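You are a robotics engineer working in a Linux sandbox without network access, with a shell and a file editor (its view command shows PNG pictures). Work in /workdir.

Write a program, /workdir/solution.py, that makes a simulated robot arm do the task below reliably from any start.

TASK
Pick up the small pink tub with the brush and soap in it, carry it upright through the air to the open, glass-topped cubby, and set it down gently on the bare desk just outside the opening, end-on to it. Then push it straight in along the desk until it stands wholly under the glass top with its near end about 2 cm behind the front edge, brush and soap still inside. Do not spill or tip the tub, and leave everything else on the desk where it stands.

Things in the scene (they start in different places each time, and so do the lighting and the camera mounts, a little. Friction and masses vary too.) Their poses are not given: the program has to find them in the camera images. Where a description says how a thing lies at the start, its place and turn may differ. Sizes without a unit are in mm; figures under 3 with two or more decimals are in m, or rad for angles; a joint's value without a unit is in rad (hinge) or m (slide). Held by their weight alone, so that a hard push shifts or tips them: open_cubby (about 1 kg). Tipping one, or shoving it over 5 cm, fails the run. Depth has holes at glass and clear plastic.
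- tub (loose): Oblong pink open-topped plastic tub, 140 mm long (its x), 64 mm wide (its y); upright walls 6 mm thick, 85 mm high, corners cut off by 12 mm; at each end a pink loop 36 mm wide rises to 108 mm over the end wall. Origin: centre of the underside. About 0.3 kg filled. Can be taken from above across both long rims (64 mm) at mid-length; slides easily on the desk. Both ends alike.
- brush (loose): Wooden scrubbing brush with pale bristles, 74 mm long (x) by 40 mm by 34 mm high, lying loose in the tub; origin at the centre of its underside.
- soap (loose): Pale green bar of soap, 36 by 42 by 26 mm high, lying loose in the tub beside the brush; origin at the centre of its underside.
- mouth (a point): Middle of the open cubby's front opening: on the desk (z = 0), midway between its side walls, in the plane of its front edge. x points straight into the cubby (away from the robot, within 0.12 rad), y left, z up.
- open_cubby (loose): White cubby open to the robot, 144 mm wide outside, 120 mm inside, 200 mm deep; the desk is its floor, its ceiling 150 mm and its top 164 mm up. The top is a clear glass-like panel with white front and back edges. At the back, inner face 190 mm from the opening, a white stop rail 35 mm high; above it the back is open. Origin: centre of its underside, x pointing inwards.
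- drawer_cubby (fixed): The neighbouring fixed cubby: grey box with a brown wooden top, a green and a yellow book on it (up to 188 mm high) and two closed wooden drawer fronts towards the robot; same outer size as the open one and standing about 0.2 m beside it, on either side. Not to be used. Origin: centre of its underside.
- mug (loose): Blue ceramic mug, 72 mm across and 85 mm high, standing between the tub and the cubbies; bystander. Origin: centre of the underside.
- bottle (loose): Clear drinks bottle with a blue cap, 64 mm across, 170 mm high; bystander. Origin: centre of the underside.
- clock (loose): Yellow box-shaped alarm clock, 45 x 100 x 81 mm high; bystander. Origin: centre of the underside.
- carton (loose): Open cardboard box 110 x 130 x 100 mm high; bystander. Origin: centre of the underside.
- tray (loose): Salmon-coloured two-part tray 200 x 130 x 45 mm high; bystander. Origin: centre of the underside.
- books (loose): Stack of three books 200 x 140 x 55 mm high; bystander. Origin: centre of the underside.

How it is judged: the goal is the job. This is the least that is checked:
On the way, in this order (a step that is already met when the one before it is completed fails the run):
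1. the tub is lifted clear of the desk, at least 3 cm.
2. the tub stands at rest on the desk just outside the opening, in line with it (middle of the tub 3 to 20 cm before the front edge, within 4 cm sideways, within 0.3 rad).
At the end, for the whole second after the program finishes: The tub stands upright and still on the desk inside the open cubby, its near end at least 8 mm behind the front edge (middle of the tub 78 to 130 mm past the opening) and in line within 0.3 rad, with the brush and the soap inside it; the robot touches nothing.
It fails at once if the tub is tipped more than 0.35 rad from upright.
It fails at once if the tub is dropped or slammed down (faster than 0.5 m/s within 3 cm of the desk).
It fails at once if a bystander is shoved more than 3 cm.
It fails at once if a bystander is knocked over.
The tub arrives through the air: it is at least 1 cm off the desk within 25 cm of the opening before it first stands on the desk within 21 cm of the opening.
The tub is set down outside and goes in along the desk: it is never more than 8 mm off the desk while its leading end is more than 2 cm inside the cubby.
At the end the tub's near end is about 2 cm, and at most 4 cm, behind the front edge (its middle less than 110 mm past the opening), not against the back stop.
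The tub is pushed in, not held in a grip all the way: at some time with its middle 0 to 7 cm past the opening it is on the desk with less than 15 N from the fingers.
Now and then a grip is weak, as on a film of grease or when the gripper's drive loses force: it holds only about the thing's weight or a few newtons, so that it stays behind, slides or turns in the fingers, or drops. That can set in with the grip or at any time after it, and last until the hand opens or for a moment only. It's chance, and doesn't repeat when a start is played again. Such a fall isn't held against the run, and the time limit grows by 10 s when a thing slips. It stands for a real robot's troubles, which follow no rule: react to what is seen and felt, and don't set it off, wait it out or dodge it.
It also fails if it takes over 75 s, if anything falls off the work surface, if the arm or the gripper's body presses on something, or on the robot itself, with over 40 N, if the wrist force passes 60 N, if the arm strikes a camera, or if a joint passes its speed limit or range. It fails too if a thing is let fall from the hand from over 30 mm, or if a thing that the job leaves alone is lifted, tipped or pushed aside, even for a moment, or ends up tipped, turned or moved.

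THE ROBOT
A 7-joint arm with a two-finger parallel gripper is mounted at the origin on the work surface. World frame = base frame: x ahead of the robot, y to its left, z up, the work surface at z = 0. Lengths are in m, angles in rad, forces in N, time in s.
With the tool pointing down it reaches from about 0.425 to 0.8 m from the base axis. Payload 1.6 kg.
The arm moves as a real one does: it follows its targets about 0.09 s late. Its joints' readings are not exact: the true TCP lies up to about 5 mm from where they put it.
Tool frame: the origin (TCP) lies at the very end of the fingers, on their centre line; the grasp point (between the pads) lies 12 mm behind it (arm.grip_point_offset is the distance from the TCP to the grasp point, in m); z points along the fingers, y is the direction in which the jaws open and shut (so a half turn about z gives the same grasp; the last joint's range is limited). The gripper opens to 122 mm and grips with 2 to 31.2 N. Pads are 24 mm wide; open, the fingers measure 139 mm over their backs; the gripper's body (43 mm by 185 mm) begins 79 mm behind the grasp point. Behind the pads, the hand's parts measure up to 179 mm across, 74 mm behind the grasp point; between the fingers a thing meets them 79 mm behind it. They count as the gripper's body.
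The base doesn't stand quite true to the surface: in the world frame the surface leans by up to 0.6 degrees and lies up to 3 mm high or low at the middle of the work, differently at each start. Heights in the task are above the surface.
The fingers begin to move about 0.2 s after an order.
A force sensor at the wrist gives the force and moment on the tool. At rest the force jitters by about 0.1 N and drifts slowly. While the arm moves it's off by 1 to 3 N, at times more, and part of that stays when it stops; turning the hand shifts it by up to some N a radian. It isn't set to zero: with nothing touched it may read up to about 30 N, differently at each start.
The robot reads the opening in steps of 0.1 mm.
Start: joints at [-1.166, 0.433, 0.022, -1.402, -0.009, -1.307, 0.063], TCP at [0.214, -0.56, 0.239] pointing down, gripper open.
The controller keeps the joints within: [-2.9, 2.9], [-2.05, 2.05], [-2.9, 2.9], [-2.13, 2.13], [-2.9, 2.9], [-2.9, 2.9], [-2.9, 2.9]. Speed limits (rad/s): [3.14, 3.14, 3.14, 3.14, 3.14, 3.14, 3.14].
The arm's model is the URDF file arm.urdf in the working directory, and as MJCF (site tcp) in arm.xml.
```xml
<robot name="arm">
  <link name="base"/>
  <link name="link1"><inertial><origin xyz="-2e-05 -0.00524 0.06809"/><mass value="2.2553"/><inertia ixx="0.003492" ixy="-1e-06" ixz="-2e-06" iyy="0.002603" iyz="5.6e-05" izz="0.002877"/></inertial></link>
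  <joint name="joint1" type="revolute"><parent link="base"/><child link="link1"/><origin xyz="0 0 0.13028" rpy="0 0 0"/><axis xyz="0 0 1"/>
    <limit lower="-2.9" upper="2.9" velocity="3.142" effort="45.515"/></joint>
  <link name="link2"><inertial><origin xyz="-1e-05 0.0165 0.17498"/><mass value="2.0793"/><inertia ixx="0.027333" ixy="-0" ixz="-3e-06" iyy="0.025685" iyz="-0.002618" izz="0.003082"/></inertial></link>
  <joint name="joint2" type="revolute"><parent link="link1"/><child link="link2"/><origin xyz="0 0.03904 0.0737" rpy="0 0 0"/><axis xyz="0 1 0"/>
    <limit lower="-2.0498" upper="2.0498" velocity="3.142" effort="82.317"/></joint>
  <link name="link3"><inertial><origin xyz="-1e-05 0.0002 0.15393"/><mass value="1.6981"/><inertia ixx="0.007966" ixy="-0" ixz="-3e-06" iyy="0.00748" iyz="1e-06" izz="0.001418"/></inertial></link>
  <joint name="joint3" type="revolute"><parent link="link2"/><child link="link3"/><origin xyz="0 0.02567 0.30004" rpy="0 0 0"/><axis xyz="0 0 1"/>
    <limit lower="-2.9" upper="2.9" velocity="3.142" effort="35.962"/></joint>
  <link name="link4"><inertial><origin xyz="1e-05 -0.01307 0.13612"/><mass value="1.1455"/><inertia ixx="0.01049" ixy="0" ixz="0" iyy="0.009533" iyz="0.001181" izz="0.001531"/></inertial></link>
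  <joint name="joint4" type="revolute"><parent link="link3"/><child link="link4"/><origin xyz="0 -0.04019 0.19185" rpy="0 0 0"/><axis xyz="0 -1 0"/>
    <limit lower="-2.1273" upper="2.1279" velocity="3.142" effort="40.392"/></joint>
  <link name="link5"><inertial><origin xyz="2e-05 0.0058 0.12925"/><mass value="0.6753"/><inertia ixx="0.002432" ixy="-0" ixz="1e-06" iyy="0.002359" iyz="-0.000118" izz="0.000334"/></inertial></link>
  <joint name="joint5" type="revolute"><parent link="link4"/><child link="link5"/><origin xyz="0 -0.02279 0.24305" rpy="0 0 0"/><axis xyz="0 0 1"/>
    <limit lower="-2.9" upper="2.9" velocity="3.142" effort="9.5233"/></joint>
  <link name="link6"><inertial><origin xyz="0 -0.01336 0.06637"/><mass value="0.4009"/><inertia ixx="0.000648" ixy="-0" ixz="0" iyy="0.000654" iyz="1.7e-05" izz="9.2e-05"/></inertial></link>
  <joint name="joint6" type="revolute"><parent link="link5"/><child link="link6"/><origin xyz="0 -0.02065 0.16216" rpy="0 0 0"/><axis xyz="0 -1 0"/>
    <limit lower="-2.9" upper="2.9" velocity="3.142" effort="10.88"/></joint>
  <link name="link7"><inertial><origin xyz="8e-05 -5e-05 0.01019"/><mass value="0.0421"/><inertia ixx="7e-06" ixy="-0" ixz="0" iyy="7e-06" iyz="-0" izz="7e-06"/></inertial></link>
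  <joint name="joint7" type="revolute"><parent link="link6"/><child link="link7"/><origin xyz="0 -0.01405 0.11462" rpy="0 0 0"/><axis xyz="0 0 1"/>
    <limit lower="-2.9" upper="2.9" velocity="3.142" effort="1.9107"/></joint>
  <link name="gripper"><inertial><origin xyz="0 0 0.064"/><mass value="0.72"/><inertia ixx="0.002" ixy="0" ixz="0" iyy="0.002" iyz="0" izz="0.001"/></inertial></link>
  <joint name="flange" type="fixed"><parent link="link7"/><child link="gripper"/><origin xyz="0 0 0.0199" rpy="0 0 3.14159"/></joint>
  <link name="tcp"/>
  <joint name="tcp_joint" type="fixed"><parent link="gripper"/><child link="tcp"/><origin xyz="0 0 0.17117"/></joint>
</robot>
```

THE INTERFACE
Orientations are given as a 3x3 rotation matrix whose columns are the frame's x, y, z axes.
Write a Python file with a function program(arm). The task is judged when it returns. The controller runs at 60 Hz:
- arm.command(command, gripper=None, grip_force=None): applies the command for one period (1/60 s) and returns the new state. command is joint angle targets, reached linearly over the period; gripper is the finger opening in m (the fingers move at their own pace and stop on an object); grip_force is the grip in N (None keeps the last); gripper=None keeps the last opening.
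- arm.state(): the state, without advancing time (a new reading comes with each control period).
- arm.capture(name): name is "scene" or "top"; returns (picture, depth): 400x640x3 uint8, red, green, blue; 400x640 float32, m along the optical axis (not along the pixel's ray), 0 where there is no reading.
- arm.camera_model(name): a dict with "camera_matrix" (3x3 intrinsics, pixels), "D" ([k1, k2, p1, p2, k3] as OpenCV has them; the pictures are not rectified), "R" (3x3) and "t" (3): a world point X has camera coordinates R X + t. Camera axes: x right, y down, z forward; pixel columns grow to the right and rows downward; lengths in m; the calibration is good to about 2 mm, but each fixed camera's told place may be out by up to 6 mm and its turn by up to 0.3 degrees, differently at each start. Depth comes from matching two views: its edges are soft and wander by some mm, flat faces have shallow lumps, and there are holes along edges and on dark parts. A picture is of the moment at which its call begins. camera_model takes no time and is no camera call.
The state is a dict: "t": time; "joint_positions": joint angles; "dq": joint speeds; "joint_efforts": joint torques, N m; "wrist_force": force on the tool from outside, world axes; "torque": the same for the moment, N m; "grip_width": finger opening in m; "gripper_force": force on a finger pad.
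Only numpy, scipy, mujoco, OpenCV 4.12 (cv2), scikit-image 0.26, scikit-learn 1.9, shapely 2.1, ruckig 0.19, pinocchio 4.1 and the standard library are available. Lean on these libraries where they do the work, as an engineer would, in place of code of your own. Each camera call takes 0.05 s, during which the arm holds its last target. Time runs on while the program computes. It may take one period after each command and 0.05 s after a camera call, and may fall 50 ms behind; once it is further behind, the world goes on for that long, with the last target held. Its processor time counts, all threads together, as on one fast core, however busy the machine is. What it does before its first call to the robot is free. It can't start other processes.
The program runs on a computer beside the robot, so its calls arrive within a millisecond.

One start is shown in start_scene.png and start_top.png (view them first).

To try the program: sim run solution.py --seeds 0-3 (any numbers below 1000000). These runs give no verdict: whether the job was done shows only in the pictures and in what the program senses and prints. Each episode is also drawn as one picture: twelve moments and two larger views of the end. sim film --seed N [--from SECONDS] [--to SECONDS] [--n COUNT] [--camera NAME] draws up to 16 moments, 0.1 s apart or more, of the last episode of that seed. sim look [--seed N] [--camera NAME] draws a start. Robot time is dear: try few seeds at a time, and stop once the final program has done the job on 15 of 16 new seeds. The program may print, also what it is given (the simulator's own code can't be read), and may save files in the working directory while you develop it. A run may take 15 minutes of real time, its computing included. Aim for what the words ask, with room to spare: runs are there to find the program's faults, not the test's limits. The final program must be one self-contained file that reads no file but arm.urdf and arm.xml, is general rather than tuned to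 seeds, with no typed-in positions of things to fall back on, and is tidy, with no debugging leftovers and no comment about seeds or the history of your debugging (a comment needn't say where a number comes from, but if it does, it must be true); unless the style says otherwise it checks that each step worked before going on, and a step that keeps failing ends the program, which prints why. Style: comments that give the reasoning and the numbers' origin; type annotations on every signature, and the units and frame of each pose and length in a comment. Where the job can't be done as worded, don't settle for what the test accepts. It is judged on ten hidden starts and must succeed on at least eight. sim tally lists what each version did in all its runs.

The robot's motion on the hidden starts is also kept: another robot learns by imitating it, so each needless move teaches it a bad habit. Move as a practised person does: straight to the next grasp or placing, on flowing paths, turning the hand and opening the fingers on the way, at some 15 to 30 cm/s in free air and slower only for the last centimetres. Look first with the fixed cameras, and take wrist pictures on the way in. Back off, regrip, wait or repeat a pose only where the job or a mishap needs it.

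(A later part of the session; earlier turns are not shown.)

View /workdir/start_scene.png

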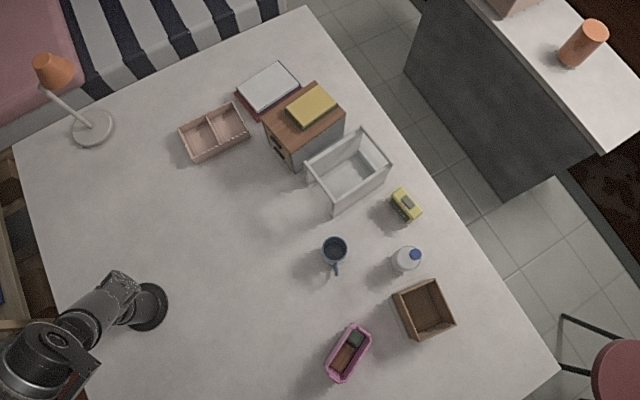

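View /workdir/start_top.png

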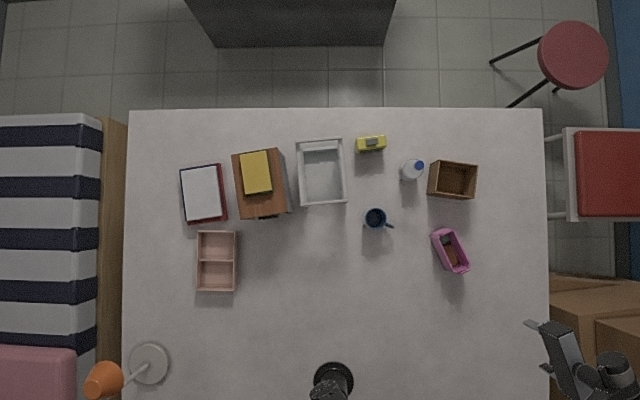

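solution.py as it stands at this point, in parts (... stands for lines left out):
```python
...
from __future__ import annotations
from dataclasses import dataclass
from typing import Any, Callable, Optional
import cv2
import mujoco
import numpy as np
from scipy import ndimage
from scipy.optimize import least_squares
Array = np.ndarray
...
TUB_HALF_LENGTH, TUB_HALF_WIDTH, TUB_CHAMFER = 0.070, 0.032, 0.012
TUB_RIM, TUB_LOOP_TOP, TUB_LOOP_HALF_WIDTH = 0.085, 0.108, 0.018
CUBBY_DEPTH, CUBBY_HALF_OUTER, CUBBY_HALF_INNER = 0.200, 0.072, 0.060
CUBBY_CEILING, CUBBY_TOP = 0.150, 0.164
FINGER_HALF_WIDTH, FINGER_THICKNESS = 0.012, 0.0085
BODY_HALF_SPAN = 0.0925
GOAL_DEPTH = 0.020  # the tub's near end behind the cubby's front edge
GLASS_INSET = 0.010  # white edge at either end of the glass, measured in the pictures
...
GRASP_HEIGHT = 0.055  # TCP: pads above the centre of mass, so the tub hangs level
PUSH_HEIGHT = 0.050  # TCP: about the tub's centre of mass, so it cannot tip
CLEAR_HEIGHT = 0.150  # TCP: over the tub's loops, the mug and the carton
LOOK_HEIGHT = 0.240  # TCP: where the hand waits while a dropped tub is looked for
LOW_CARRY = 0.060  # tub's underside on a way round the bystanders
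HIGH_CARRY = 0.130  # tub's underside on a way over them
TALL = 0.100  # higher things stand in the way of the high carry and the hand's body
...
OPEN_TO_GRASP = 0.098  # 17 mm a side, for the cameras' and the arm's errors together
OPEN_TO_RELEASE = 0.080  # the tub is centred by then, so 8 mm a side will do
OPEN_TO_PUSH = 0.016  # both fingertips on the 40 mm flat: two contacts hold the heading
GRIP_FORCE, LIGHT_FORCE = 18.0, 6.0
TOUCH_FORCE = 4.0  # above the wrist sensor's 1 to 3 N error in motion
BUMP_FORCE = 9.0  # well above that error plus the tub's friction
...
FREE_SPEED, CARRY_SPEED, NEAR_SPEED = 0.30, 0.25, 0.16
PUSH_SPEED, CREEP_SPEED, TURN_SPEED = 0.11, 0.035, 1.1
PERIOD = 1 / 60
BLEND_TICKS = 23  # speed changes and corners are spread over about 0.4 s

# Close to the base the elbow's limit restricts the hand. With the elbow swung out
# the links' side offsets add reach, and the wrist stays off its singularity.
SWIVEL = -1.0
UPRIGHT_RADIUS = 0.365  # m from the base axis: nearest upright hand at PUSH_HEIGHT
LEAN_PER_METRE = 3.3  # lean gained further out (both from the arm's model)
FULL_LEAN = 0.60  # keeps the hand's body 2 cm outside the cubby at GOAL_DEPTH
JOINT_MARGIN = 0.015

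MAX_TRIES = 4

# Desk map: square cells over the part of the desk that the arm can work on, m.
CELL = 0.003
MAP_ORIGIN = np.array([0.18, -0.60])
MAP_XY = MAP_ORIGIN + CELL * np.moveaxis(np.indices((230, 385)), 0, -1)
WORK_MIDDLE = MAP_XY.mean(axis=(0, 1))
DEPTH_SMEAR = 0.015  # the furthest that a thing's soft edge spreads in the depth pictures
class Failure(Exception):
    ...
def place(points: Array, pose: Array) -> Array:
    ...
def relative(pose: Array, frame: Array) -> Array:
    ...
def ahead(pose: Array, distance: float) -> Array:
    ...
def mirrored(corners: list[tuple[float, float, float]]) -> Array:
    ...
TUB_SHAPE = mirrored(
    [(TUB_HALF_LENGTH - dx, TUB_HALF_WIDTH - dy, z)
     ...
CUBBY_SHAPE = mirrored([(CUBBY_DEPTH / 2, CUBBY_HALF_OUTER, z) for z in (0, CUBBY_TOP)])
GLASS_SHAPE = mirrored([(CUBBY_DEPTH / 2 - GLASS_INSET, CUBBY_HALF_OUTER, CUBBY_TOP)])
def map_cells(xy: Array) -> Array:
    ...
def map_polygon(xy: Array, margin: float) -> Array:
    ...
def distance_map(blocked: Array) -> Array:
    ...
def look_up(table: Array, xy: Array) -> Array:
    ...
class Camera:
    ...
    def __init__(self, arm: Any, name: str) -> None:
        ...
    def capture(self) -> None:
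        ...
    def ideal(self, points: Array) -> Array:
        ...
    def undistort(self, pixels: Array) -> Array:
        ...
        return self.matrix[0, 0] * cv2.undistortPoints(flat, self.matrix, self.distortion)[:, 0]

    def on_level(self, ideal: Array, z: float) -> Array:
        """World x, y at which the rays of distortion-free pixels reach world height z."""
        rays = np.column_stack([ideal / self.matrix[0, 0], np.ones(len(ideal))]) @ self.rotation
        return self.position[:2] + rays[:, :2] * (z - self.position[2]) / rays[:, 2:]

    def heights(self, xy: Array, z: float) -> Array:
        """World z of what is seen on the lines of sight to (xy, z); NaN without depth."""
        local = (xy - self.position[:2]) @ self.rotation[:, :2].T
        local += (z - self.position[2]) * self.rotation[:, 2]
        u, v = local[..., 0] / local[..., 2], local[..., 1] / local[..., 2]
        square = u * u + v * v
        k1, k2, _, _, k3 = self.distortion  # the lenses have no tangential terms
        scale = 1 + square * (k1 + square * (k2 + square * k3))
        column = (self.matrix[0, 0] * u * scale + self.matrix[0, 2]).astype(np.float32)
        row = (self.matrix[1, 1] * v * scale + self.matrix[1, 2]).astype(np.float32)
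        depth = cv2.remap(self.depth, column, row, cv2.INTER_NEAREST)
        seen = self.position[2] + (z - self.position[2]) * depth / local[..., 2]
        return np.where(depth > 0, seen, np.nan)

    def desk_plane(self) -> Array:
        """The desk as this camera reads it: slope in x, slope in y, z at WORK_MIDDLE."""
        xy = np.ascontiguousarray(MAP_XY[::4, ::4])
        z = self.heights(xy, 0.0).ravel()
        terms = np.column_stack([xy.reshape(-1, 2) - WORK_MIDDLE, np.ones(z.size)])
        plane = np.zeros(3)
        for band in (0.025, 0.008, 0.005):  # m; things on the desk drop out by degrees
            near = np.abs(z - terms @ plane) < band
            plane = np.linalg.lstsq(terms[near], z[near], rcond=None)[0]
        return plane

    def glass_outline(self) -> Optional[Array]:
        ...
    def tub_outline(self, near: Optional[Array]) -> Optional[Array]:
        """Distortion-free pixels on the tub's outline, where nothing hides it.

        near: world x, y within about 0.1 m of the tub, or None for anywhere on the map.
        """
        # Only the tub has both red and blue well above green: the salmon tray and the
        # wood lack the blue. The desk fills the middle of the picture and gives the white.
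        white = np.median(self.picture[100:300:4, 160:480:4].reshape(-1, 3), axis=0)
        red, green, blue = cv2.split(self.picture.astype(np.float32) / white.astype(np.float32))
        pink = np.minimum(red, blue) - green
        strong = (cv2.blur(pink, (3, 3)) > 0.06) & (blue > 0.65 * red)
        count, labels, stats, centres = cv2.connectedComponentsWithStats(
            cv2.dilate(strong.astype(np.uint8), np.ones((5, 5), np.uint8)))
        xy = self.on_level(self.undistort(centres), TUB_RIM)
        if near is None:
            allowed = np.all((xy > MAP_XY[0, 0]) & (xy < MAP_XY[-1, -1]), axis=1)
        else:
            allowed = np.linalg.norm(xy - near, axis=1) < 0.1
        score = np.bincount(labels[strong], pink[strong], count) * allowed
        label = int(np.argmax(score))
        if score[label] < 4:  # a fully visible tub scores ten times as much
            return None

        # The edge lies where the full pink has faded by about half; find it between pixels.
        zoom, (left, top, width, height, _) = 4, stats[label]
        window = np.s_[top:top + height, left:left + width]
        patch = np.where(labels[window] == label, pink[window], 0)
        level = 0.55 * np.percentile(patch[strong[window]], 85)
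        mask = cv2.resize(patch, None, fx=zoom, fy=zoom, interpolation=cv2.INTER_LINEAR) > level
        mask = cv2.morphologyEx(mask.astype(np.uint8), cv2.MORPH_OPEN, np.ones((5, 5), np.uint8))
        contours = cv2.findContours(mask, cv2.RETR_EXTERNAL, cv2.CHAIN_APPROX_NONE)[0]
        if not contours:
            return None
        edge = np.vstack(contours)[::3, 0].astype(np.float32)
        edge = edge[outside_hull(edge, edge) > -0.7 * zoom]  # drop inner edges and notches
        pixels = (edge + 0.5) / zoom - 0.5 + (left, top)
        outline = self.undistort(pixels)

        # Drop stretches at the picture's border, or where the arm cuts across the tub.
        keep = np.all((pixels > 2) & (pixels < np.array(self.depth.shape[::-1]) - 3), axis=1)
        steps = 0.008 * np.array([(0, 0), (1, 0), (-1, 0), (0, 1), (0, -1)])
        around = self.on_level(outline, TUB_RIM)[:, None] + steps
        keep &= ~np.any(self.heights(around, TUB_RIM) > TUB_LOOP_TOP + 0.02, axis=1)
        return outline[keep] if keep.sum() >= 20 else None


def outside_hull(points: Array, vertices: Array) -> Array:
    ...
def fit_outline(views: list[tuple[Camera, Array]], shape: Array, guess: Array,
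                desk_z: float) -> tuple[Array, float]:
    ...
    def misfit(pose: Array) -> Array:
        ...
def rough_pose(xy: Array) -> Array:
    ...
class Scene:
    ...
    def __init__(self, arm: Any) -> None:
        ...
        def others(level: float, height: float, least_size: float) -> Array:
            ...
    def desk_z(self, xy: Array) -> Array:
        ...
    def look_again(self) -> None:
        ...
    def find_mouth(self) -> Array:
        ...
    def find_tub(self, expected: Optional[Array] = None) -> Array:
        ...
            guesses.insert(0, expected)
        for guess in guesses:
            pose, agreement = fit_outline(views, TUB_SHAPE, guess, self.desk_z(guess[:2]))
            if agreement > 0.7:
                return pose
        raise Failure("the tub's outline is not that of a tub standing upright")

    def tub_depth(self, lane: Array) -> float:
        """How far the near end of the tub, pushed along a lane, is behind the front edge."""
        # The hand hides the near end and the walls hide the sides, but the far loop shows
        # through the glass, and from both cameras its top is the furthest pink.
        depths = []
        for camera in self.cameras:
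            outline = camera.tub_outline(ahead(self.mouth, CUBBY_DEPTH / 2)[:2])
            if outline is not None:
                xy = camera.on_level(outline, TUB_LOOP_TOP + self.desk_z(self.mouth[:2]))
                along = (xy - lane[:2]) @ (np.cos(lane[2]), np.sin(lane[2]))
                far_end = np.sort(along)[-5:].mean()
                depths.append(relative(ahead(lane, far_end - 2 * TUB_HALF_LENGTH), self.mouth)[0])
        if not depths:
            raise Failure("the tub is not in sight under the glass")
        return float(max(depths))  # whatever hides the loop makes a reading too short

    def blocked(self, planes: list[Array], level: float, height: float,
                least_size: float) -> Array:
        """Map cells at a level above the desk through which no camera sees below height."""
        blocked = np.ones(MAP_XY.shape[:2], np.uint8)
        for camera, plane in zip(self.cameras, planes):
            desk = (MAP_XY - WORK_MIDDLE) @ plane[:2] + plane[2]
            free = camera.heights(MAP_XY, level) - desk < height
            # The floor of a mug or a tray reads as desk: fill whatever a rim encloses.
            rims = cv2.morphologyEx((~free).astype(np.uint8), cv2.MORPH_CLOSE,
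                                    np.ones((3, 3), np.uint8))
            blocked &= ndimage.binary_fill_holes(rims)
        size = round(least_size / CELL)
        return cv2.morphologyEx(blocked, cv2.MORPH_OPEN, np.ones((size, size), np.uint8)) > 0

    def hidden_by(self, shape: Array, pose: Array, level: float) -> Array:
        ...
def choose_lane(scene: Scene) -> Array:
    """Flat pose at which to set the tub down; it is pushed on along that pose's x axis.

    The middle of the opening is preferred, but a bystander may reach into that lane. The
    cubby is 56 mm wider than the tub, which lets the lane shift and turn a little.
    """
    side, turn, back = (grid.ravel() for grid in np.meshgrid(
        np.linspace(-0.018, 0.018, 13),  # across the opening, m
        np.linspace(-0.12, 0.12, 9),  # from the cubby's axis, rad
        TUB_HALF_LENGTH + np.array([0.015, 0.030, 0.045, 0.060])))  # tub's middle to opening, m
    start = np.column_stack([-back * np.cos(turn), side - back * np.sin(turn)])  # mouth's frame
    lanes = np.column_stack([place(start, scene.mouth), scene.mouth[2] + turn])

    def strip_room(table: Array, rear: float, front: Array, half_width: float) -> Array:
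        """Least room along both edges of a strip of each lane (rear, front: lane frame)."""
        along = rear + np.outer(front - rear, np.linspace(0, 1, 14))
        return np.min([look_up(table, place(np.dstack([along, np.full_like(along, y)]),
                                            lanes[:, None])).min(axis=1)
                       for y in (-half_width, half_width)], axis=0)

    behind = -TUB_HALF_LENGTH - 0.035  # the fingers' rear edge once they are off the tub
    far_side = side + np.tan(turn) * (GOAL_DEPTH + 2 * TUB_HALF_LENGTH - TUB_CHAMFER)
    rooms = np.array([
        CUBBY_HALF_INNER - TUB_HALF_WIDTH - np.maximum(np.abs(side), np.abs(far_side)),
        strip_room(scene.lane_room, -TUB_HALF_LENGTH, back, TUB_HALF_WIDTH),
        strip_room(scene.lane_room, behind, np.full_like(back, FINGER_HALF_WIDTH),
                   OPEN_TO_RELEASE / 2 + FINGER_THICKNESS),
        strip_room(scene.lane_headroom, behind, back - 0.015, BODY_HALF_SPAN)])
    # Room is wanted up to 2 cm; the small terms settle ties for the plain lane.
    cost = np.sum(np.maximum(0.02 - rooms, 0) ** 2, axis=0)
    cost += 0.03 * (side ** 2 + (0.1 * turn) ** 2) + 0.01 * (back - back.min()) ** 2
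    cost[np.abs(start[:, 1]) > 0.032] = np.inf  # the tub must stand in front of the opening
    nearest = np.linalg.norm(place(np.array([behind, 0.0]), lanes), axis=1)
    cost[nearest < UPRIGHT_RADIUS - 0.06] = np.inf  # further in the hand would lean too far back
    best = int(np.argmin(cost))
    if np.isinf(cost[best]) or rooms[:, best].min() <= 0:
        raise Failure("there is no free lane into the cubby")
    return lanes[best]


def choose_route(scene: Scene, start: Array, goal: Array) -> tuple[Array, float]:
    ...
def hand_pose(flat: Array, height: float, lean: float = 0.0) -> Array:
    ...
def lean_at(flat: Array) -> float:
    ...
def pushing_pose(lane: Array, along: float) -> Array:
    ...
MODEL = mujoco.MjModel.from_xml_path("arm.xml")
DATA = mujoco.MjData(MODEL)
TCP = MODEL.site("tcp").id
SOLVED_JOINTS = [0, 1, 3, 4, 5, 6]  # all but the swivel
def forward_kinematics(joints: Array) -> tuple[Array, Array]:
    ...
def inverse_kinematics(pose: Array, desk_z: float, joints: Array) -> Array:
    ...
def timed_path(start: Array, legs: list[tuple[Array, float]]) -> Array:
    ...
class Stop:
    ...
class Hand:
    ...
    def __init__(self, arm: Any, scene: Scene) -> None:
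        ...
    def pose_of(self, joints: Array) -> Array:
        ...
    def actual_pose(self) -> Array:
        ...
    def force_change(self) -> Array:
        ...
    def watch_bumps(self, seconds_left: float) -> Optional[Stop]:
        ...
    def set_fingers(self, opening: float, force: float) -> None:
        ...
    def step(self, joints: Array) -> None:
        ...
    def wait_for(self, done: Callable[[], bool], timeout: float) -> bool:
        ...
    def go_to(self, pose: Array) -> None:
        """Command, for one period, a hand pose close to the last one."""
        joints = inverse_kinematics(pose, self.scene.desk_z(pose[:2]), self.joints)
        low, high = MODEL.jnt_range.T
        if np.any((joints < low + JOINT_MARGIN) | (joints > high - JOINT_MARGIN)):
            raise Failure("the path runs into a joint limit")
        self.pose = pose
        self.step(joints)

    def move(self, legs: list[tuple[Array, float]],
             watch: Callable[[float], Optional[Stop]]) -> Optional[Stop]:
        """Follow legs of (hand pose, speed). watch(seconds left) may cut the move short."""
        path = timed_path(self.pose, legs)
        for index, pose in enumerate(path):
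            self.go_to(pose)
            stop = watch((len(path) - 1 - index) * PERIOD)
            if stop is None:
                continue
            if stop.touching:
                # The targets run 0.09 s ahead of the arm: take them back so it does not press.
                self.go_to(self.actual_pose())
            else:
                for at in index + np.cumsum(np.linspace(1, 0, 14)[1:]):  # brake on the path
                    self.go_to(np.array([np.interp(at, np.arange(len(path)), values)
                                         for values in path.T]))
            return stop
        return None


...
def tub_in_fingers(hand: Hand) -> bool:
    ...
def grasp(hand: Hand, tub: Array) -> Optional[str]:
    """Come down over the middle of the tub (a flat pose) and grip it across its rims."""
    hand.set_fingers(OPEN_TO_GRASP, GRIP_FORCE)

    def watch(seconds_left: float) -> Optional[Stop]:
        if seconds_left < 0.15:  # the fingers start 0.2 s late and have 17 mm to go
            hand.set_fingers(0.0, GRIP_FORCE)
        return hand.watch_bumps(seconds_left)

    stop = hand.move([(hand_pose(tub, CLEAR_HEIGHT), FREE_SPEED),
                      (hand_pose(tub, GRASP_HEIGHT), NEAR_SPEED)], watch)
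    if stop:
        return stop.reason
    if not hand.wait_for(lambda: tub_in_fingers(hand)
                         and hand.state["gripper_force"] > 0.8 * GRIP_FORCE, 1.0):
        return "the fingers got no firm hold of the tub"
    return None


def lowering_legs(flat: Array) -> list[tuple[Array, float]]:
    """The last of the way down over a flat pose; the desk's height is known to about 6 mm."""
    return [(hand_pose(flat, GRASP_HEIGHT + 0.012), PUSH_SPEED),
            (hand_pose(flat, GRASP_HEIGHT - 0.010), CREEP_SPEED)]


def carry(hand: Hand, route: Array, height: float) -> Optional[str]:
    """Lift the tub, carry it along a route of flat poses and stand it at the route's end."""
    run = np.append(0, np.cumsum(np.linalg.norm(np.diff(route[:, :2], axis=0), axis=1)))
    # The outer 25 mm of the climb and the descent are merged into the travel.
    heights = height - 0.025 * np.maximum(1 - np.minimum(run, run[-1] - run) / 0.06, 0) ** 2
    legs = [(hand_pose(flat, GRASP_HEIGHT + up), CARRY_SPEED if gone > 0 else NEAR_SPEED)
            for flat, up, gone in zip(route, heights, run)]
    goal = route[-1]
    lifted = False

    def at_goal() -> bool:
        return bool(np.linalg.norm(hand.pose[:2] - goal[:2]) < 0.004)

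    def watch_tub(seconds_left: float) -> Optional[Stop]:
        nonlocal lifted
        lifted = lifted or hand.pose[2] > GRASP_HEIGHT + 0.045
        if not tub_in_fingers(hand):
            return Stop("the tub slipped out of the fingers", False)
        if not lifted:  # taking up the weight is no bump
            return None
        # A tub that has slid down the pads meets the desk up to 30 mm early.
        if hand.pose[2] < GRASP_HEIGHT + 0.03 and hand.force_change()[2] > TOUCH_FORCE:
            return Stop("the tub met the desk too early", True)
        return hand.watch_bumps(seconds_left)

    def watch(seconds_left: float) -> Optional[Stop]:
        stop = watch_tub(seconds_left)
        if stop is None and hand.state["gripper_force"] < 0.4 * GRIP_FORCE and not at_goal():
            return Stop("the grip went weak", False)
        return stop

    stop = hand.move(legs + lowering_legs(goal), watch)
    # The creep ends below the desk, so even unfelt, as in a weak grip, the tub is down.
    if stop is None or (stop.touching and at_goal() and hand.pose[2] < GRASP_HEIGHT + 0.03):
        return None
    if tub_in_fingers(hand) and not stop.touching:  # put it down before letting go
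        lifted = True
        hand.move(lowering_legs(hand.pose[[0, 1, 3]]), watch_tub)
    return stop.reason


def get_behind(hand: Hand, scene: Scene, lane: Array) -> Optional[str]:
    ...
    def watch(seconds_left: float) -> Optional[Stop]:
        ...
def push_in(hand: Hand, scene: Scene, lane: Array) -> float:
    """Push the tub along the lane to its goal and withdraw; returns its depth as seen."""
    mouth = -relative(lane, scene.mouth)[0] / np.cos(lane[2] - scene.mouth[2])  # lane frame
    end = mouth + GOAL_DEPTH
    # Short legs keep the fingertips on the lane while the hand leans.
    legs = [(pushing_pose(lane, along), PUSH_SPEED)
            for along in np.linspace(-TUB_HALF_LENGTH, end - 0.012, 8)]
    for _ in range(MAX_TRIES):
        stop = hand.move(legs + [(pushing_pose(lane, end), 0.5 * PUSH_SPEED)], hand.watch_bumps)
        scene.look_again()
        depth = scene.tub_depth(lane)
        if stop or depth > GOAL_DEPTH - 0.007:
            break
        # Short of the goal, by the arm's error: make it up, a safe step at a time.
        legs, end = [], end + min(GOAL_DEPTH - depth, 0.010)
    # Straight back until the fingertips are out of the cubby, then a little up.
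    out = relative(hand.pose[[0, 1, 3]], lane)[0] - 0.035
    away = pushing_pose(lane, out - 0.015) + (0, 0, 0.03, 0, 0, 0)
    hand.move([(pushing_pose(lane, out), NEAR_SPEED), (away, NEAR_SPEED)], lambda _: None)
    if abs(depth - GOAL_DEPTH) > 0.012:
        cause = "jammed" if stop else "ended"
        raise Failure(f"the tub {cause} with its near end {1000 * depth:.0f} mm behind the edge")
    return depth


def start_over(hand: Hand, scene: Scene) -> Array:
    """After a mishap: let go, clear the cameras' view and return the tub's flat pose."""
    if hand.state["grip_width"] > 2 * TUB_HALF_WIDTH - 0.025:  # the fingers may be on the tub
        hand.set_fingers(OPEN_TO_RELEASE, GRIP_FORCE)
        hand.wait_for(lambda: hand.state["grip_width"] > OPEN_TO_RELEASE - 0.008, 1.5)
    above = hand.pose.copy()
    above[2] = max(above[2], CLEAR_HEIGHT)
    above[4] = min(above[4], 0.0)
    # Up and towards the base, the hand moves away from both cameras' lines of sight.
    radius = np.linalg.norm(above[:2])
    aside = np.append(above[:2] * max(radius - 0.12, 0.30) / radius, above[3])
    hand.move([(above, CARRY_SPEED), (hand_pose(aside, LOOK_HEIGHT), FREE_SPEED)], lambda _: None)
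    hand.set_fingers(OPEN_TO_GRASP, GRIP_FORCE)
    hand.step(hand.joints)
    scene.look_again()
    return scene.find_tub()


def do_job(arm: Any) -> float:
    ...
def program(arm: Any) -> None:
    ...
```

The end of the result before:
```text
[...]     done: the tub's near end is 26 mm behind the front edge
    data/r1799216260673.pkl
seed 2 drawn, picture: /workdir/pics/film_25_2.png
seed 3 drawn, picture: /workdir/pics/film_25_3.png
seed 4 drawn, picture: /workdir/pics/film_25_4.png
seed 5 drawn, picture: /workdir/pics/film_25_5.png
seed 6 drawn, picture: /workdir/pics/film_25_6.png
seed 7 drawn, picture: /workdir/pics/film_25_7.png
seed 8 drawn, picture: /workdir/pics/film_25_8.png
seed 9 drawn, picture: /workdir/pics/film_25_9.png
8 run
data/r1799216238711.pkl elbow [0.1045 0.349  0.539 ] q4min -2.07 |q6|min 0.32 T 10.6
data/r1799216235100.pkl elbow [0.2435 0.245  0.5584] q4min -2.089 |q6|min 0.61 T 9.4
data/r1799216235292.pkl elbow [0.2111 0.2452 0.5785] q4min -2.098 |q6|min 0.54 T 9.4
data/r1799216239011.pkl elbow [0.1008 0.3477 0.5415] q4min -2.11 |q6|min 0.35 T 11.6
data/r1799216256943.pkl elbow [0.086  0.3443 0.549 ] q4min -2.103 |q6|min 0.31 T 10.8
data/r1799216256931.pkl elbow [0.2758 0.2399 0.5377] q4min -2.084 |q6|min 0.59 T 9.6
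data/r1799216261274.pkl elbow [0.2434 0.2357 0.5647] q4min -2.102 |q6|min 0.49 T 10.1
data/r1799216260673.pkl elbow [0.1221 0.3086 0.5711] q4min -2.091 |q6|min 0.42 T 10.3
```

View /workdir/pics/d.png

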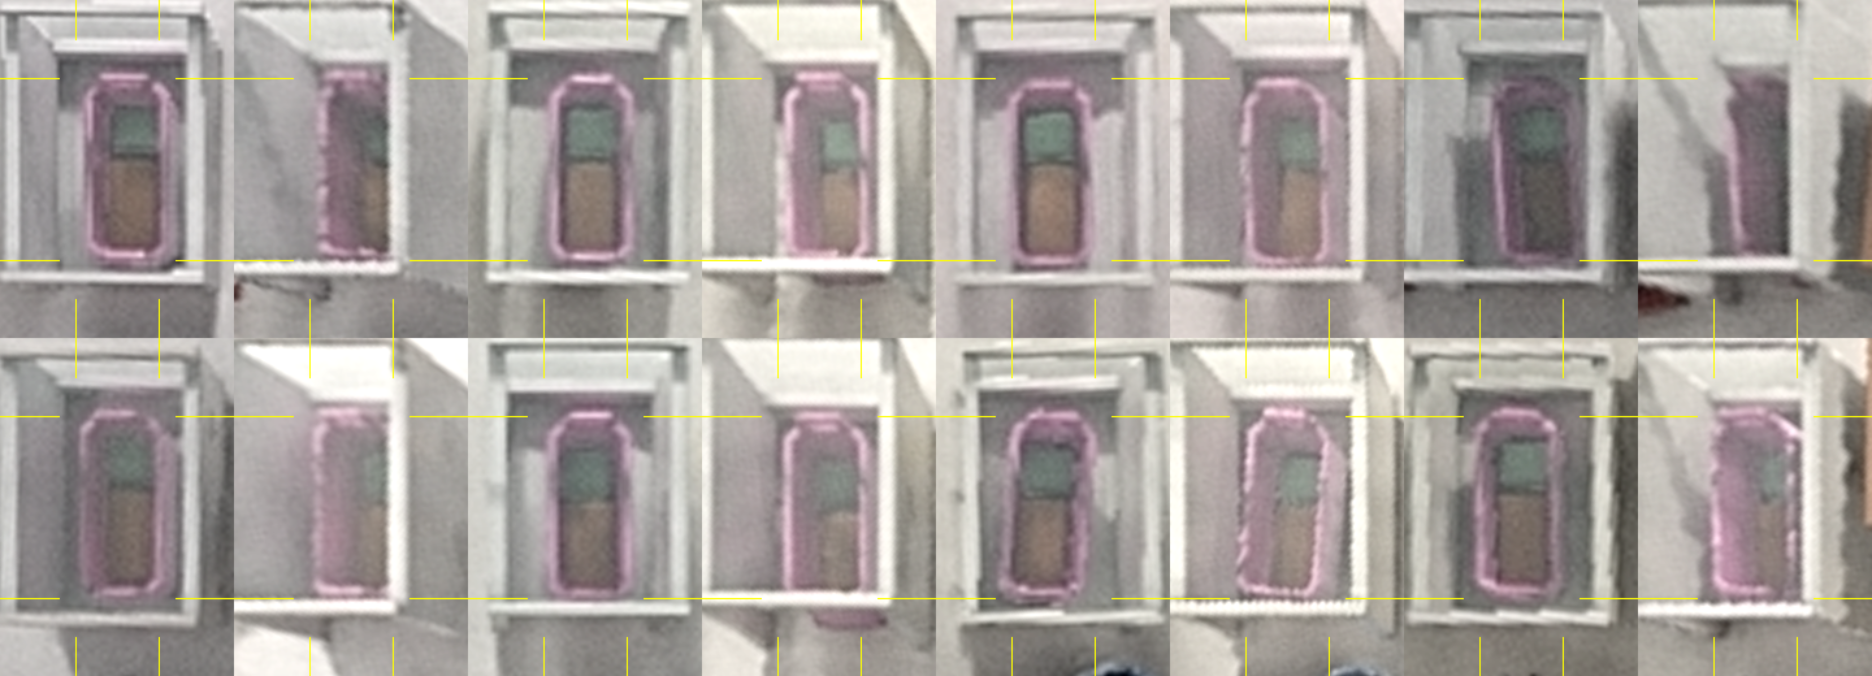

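```bash
cd /workdir; cat > k3.py <<'E'
import numpy as np,solution as S,itertools,sys
np.set_printoptions(precision=3,suppress=True,linewidth=200)
q0=np.array([-1.166, 0.433, 0.022, -1.402, -0.009, -1.307, 0.063]);p0=np.array([.214,-.56,.239,-1.2,0,.022])
def go(p,q,p1,n=12):
    for s in np.linspace(0,1,n)[1:]: q=S.inverse_kinematics(p+(p1-p)*s,0,q)
    return q
pm=S.hand_pose([.5,0,0],.1);qm=go(p0,q0,pm,60)
for sw,R,k in((-1,.365,3.3),(-1,.375,3.3),(-1.1,.372,3.3),(-1.1,.378,3.4)):
  S.SWIVEL,S.UPRIGHT_RADIUS,S.LEAN_PER_METRE=sw,R,k;rows=[]
  for x,y,a in itertools.product((.515,.56,.62),(-.08,0,.15,.29),(-.2,0,.2)):
    m=np.array([x,y,a]);p,q=pm,qm;r=[]
    for al in(-.214,-.17,-.1,-.04,.02,.03):
        p1=S.pushing_pose(m,al);q=go(p,q,p1,25 if p is pm else 5);p=p1;r.append(q[3])
        if al==.02: cl=(S.relative(p[[0,1,3]],m)[0]-.086*np.sin(p[4])+.0215*np.cos(p[4]))
    p1=S.pushing_pose(m,-.04)+(0,0,.03,0,0,0);r.append(go(p,q,p1)[3])
    rows.append([x,y,a]+r+[cl])
  rows=np.array(rows);print(sw,R,k,rows[:,3:-1].min(0),'body',rows[:,-1].max(),rows[np.argmin(rows[:,3:-1].min(1))][:3])
  print('  carry',[round(go(pm,qm,S.hand_pose([r*np.cos(.5),-r*np.sin(.5),0],z),25)[3],3) for r,z in((.335,.115),(.335,.09),(.345,.115),(.365,.045),(.375,.045),(.30,.24),(.335,.15))])
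E
python k3.py
cat > dm.py <<'E'
exec(open('chk.py').read().split("out=[]")[0])
for fn in sys.argv[1:]:
    L,C,M=pickle.load(open(fn,'rb'));a=A(C[:2]+C[-4:-2],M);sc=S.Scene(a);lane=S.choose_lane(sc);sc.look_again();o=[]
    for c in sc.cameras:
        white = np.median(c.picture[100:300:4, 160:480:4].reshape(-1, 3), axis=0);r,g,b=cv2.split((c.picture/white).astype(np.float32));pink=np.minimum(r,b)-g
        al=np.arange(0,.33,.001);G=np.dstack(np.meshgrid(al,np.linspace(-.014,.014,9),indexing='ij'));xy=S.place(G,lane)
        n=c.ideal(np.dstack([xy,np.full(xy.shape[:2],.108+sc.desk_z(sc.mouth[:2]))]))/c.matrix[0,0];p=(n*(1+c.distortion[0]*(n**2).sum(-1,keepdims=True))*c.matrix[0,0]+c.matrix[:2,2]).astype(np.float32)
        pr=cv2.remap(pink,p[...,0],p[...,1],cv2.INTER_LINEAR).mean(1);x=al+S.relative(lane,sc.mouth)[0]
        k=(x>.11)&(x<.2);pk=pr[k].max();base=np.median(pr[(x>.185)&(x<.2)]);o.append((round(1000*(x[k][pr[k]>.5*pk][-1]-.14),1),round(1000*(x[k][pr[k]>.75*pk][-1]-.14),1),round(float(pk),2),round(float(base),2)))
    print([tuple(map(float,v)) for v in o])
E
python dm.py $(grep -o 'data/r.*pkl' log.txt)
```

```text
-1 0.365 3.3 [-2.152 -2.115 -2.089 -2.083 -2.078 -2.077 -2.063] body -0.014557363941523165 [0.515 0.    0.2  ]
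  carry [np.float64(-2.111), np.float64(-2.135), np.float64(-2.087), np.float64(-2.097), np.float64(-2.073), np.float64(-2.019), np.float64(-2.071)]
-1 0.375 3.3 [-2.137 -2.099 -2.066 -2.06  -2.054 -2.053 -2.04 ] body -0.011921385985143806 [0.515 0.    0.2  ]
  carry [np.float64(-2.111), np.float64(-2.135), np.float64(-2.087), np.float64(-2.097), np.float64(-2.073), np.float64(-2.019), np.float64(-2.071)]
-1.1 0.372 3.3 [-2.13  -2.092 -2.062 -2.058 -2.056 -2.056 -2.036] body -0.012715960451130937 [0.515 0.    0.2  ]
[(23.0, 20.0, 0.1, -0.02), (21.0, 18.0, 0.1, -0.04)]
[(23.0, 19.0, 0.12, -0.02), (21.0, 17.0, 0.14, -0.04)]
[(20.0, 16.0, 0.1, -0.02), (16.0, 10.0, 0.11, -0.07)]
[(15.2, 13.2, 0.07, -0.02), (15.2, 11.2, 0.06, -0.02)]
[(27.0, 23.0, 0.09, -0.02), (21.0, 18.0, 0.11, -0.04)]
[(27.0, 20.0, 0.14, -0.03), (18.0, 15.0, 0.12, -0.03)]
[(24.5, 21.5, 0.14, -0.02), (24.5, 21.5, 0.12, -0.04)]
[(25.0, 22.0, 0.14, -0.03), (21.0, 18.0, 0.13, -0.05)]
Traceback (most recent call last):
  File "/workdir/k3.py", line 18, in <module>
    print('  carry',[round(go(pm,qm,S.hand_pose([r*np.cos(.5),-r*np.sin(.5),0],z),25)[3],3) for r,z in((.335,.115),(.335,.09),(.345,.115),(.365,.045),(.375,.045),(.30,.24),(.335,.15))])
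                           ~~^^^^^^^^^^^^^^^^^^^^^^^^^^^^^^^^^^^^^^^^^^^^^^^^^^^^^^^^
  File "/workdir/k3.py", line 5, in go
    for s in np.linspace(0,1,n)[1:]: q=S.inverse_kinematics(p+(p1-p)*s,0,q)
                                       ~~~~~~~~~~~~~~~~~~~~^^^^^^^^^^^^^^^^
  File "/workdir/solution.py", line 530, in inverse_kinematics
    raise Failure("the path leaves the arm's reach")
solution.Failure: the path leaves the arm's reach
```

```bash
cd /workdir; python - <<'E'
s=open('solution.py').read()
def rep(a,b):
    global s
    assert s.count(a)==1,(a,s.count(a));s=s.replace(a,b)
# camera: shared sampling and pinkness
a=s.index("    def heights(self");b=s.index("    def desk_plane")
s=s[:a]+'''    def sample(self, image: Array, xy: Array, z: float, interpolation: int) -> tuple[Array, Array]:
        """An image's values where a grid (n, m, 2) of world points at height z appears,
        and those points' own depths."""
        local = (xy - self.position[:2]) @ self.rotation[:, :2].T
        local += (z - self.position[2]) * self.rotation[:, 2]
        u, v = local[..., 0] / local[..., 2], local[..., 1] / local[..., 2]
        square = u * u + v * v
        k1, k2, _, _, k3 = self.distortion  # the lenses have no tangential terms
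        scale = 1 + square * (k1 + square * (k2 + square * k3))
        column = (self.matrix[0, 0] * u * scale + self.matrix[0, 2]).astype(np.float32)
        row = (self.matrix[1, 1] * v * scale + self.matrix[1, 2]).astype(np.float32)
        return cv2.remap(image, column, row, interpolation), local[..., 2]

    def heights(self, xy: Array, z: float) -> Array:
        """World z of what is seen on the lines of sight to (xy, z); NaN without depth."""
        depth, own_depth = self.sample(self.depth, xy, z, cv2.INTER_NEAREST)
        seen = self.position[2] + (z - self.position[2]) * depth / own_depth
        return np.where(depth > 0, seen, np.nan)

    def pinkness(self) -> Array:
        """Per pixel, by how much both red and blue exceed green, as a share of white."""
        # The desk fills the middle of the picture and shows the light's colour.
        white = np.median(self.picture[100:300:4, 160:480:4].reshape(-1, 3), axis=0)
        red, green, blue = cv2.split(self.picture.astype(np.float32) / white.astype(np.float32))
        # The salmon tray and the wood lack the blue, and a red book has too little of it.
        return np.where(blue > 0.6 * red, np.minimum(red, blue) - green, 0)

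'''+s[b:]
a=s.index("        # Only the tub has both red");b=s.index("        count, labels")
s=s[:a]+'''        pink = self.pinkness()
        strong = cv2.blur(pink, (3, 3)) > 0.06
'''+s[b:]
a=s.index("    def tub_depth");b=s.index("    def blocked(")
s=s[:a]+'''    def tub_depth(self, lane: Array) -> Optional[float]:
        """How far the near end of the tub, pushed along a lane, is behind the front edge."""
        # The hand hides the near end and the walls hide the sides, but the far loop shows
        # through the glass, and from both cameras its top is the furthest pink.
        mouth = -relative(lane, self.mouth)[0]
        along = np.arange(TUB_HALF_LENGTH - 0.03, mouth + CUBBY_DEPTH - 0.005, 0.001)
        strip = np.dstack(np.meshgrid(along, np.linspace(-0.014, 0.014, 9), indexing="ij"))
        level = TUB_LOOP_TOP + self.desk_z(self.mouth[:2])
        far_ends = []
        for camera in self.cameras:
            pink, _ = camera.sample(camera.pinkness(), place(strip, lane), level, cv2.INTER_LINEAR)
            profile = pink.mean(axis=1)
            hits = np.flatnonzero(profile > 0.035)  # the loop reads 0.06 to 0.14 through glass
            if hits.size:
                peak = profile[max(hits[-1] - 15, 0):].max()
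                far_ends.append(along[profile > 0.6 * peak][-1])
        if not far_ends:
            return None
        # Whatever hides the loop from a camera makes its reading too short.
        far_end = np.mean([end for end in far_ends if end > max(far_ends) - 0.012])
        return float(relative(ahead(lane, far_end - 2 * TUB_HALF_LENGTH), self.mouth)[0])

'''+s[b:]
a=s.index("    for _ in range(MAX_TRIES):\n        stop");b=s.index("def start_over")
s=s[:a]+'''    stop = hand.move(legs + [(pushing_pose(lane, end), 0.5 * PUSH_SPEED)], hand.watch_bumps)
    scene.look_again()
    depth = scene.tub_depth(lane)
    if stop is None and depth is not None and depth < GOAL_DEPTH - 0.006:
        # Short by the arm's and the cameras' errors, which stay below 1 cm: make it up.
        end += min(GOAL_DEPTH - depth, 0.010)
        stop = hand.move([(pushing_pose(lane, end), CREEP_SPEED)], hand.watch_bumps)
        scene.look_again()
        depth = scene.tub_depth(lane)
    # Straight back until the fingertips are out of the cubby, then a little up.
    out = relative(hand.pose[[0, 1, 3]], lane)[0] - 0.030
    away = pushing_pose(lane, out - 0.015) + (0, 0, 0.02, 0, 0, 0)
    hand.move([(pushing_pose(lane, out), NEAR_SPEED), (away, NEAR_SPEED)], lambda _: None)
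    if depth is None:
        raise Failure("the tub is not in sight under the glass")
    if abs(depth - GOAL_DEPTH) > 0.012:
        cause = "jammed" if stop else "ended"
        raise Failure(f"the tub {cause} with its near end {1000 * depth:.0f} mm behind the edge")
    return depth


'''+s[b:]
a=s.index("        joints = inverse_kinematics(pose, self.scene");b=s.index("    def move(self")
s=s[:a]+'''        desk_z = self.scene.desk_z(pose[:2])
        joints = inverse_kinematics(pose, desk_z, self.joints)
        excess = abs(joints[3]) - ELBOW_LIMIT
        if excess > 0:  # in the arm's model 1.5 rad less lean opens the elbow by about 1 rad
            joints = inverse_kinematics(pose - (0, 0, 0, 0, 1.5 * excess, 0), desk_z, joints)
        low, high = MODEL.jnt_range.T
        if np.any((joints < low + JOINT_MARGIN) | (joints > high - JOINT_MARGIN)):
            raise Failure("the path runs into a joint limit")
        self.pose = pose
        periods = max(1, int(np.ceil(np.abs(joints - self.joints).max() / (JOINT_SPEED * PERIOD))))
        for target in np.linspace(self.joints, joints, periods + 1)[1:]:
            self.step(target)

'''+s[b:]
rep('"""Command, for one period, a hand pose close to the last one."""','"""Command a hand pose close to the last one, in one period if the joints allow."""')
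rep("JOINT_MARGIN = 0.015\n","ELBOW_LIMIT = 2.09  # a little inside its 2.127; beyond it the hand gives up some lean\nJOINT_MARGIN = 0.01\nJOINT_SPEED = 2.4  # rad/s, three quarters of the limit\n")
rep("UPRIGHT_RADIUS = 0.365","UPRIGHT_RADIUS = 0.370")
rep("0.01 * (back - back.min()) ** 2","0.03 * (back - back.min()) ** 2")
# keep one lean from grasp to set-down
rep('''    stop = hand.move([(hand_pose(tub, CLEAR_HEIGHT), FREE_SPEED),
                      (hand_pose(tub, GRASP_HEIGHT), NEAR_SPEED)], watch)''','''    lean = min(0.0, lean_at(tub))  # upright, unless the tub is too near the base for that
    stop = hand.move([(hand_pose(tub, CLEAR_HEIGHT, lean), FREE_SPEED),
                      (hand_pose(tub, GRASP_HEIGHT, lean), NEAR_SPEED)], watch)''')
rep("def lowering_legs(flat: Array)","def lowering_legs(flat: Array, lean: float)")
rep("GRASP_HEIGHT + 0.012), PUSH","GRASP_HEIGHT + 0.012, lean), PUSH");rep("GRASP_HEIGHT - 0.010), CREEP","GRASP_HEIGHT - 0.010, lean), CREEP")
rep("    legs = [(hand_pose(flat, GRASP_HEIGHT + up), CARRY","    lean = hand.pose[4]  # kept as grasped, so that the tub stays level\n    legs = [(hand_pose(flat, GRASP_HEIGHT + up, lean), CARRY")
rep("lowering_legs(goal)","lowering_legs(goal, lean)");rep("lowering_legs(hand.pose[[0, 1, 3]])","lowering_legs(hand.pose[[0, 1, 3]], lean)")
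open('solution.py','w').write(s)
E
cat > k4.py <<'E'
exec(open('k3.py').read().split("for sw,R")[0])
import mujoco
for z in(.045,.115,.15,.2,.24):
    o=[]
    for r in(.28,.30,.33,.36,.4,.5,.6,.7,.74):
        try:
            q=go(pm,qm,S.hand_pose([r,0,0],z),60);S.forward_kinematics(q);mujoco.mj_comPos(S.MODEL,S.DATA);J=np.zeros((6,7));mujoco.mj_jacSite(S.MODEL,S.DATA,J[:3],J[3:],0)
            o.append('%4.1f/%.2f'%(np.linalg.norm(np.linalg.inv(J[:,S.SOLVED_JOINTS])[:,:3],axis=1).max(),q[3]))
        except S.Failure:o.append('    x     ')
    print(z,*o)
E
python k4.py; python off.py | grep -v bias | cut -c1-110
cat > dm.py <<'E'
exec(open('chk.py').read().split("out=[]")[0])
for fn in sys.argv[1:]:
    L,C,M=pickle.load(open(fn,'rb'));a=A(C[:2]+C[-4:-2],M);sc=S.Scene(a);lane=S.choose_lane(sc);sc.look_again();print(sc.tub_depth(lane))
E
python dm.py $(grep -o 'data/r.*pkl' log.txt)
```

```text
0.045  9.2/-2.30  7.9/-2.25  6.4/-2.18  5.3/-2.11  4.3/-2.01  2.9/-1.75  3.1/-1.47  3.7/-1.14  4.1/-0.99
0.115 10.5/-2.24  8.5/-2.20  6.6/-2.12  5.3/-2.05  4.2/-1.95  2.8/-1.70  3.2/-1.41  3.9/-1.08  4.3/-0.93
0.15 12.3/-2.20  9.2/-2.15  6.8/-2.08  5.4/-2.01  4.2/-1.92  2.9/-1.66  3.3/-1.38  4.0/-1.04  4.5/-0.88
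0.2 51.4/-2.14 12.0/-2.08  7.5/-2.01  5.6/-1.94  4.2/-1.85  3.0/-1.60  3.4/-1.31  4.2/-0.97  4.9/-0.80
0.24     x      25.3/-2.02  8.4/-1.95  5.9/-1.88  4.2/-1.78  3.1/-1.54  3.5/-1.25  4.5/-0.90  5.3/-0.72
0 [ 0.555  -0.0521 -0.012 ] [ 0.499  -0.3407  0.4519] [1.0, 1.0, 1.0] lane [-0.0847  0.0136 -0.09  ] 0.06 t 0.
1 [ 0.5834  0.2313 -0.0824] [ 0.5202 -0.4152 -0.4841] [1.0, 1.0, 0.97] lane [-0.085  0.     0.   ] 0.06 t 0.09
2 [0.572  0.2171 0.0319] [ 0.4958 -0.3129 -0.3911] [0.9, 0.99, 0.98] lane [-0.085  0.     0.   ] 0.06 t 0.09 0
3 [ 0.538  -0.0038 -0.0318] [ 0.4369 -0.2892 -0.4098] [0.97, 1.0, 0.96] lane [-0.085 -0.     0.   ] 0.06 t 0.0
4 [ 0.5752 -0.0026  0.1174] [ 0.3946 -0.3389  0.0864] [0.94, 0.99, 0.93] lane [-0.085 -0.     0.   ] 0.06 t 0.
5 [0.5656 0.2474 0.0779] [ 0.5282 -0.3343 -0.2264] [0.97, 1.0, 1.0] lane [-0.0848 -0.0171  0.06  ] 0.13 t 0.10
6 [ 0.617  -0.0236  0.0173] [ 0.4573 -0.3299 -0.2728] [1.0, 1.0, 0.98] lane [-0.085  0.     0.   ] 0.06 t 0.09
7 [0.5453 0.2248 0.0719] [ 0.5061 -0.295  -0.1139] [0.98, 0.98, 0.97] lane [-0.085  0.     0.   ] 0.06 t 0.10 
8 [ 0.5751 -0.0605 -0.0202] [ 0.463  -0.281   0.2878] [1.0, 0.96, 0.9] lane [-0.1291  0.0306 -0.12  ] 0.06 t 0
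9 [0.5361 0.1458 0.0678] [ 0.4542 -0.3239  0.2762] [0.96, 0.99, 1.0] lane [-0.085  0.     0.   ] 0.06 t 0.07 0
10 [ 0.5273  0.268  -0.008 ] [ 0.3856 -0.354  -0.042 ] [0.96, 1.0, 0.92] lane [-0.085  0.     0.   ] 0.06 t 0.
11 [ 0.5635  0.27   -0.0135] [ 0.4211 -0.3369 -0.3242] [0.95, 1.0, 1.0] lane [-0.085 -0.     0.   ] 0.06 t 0.1
12 [ 0.6043 -0.0418  0.1005] [ 0.5312 -0.3025 -0.3453] [1.0, 0.97, 0.98] lane [-0.0847  0.0166 -0.09  ] 0.06 t
13 [0.5521 0.2334 0.1078] [ 0.4898 -0.3397  0.4234] [0.95, 0.99, 1.0] lane [-0.085 -0.     0.   ] 0.06 t 0.10 
0.021000000000000196
0.020000000000000257
0.016000000000000212
0.014973008099028282
0.022500000000000228
0.021000000000000123
0.022906912859276103
0.02200000000000015
```

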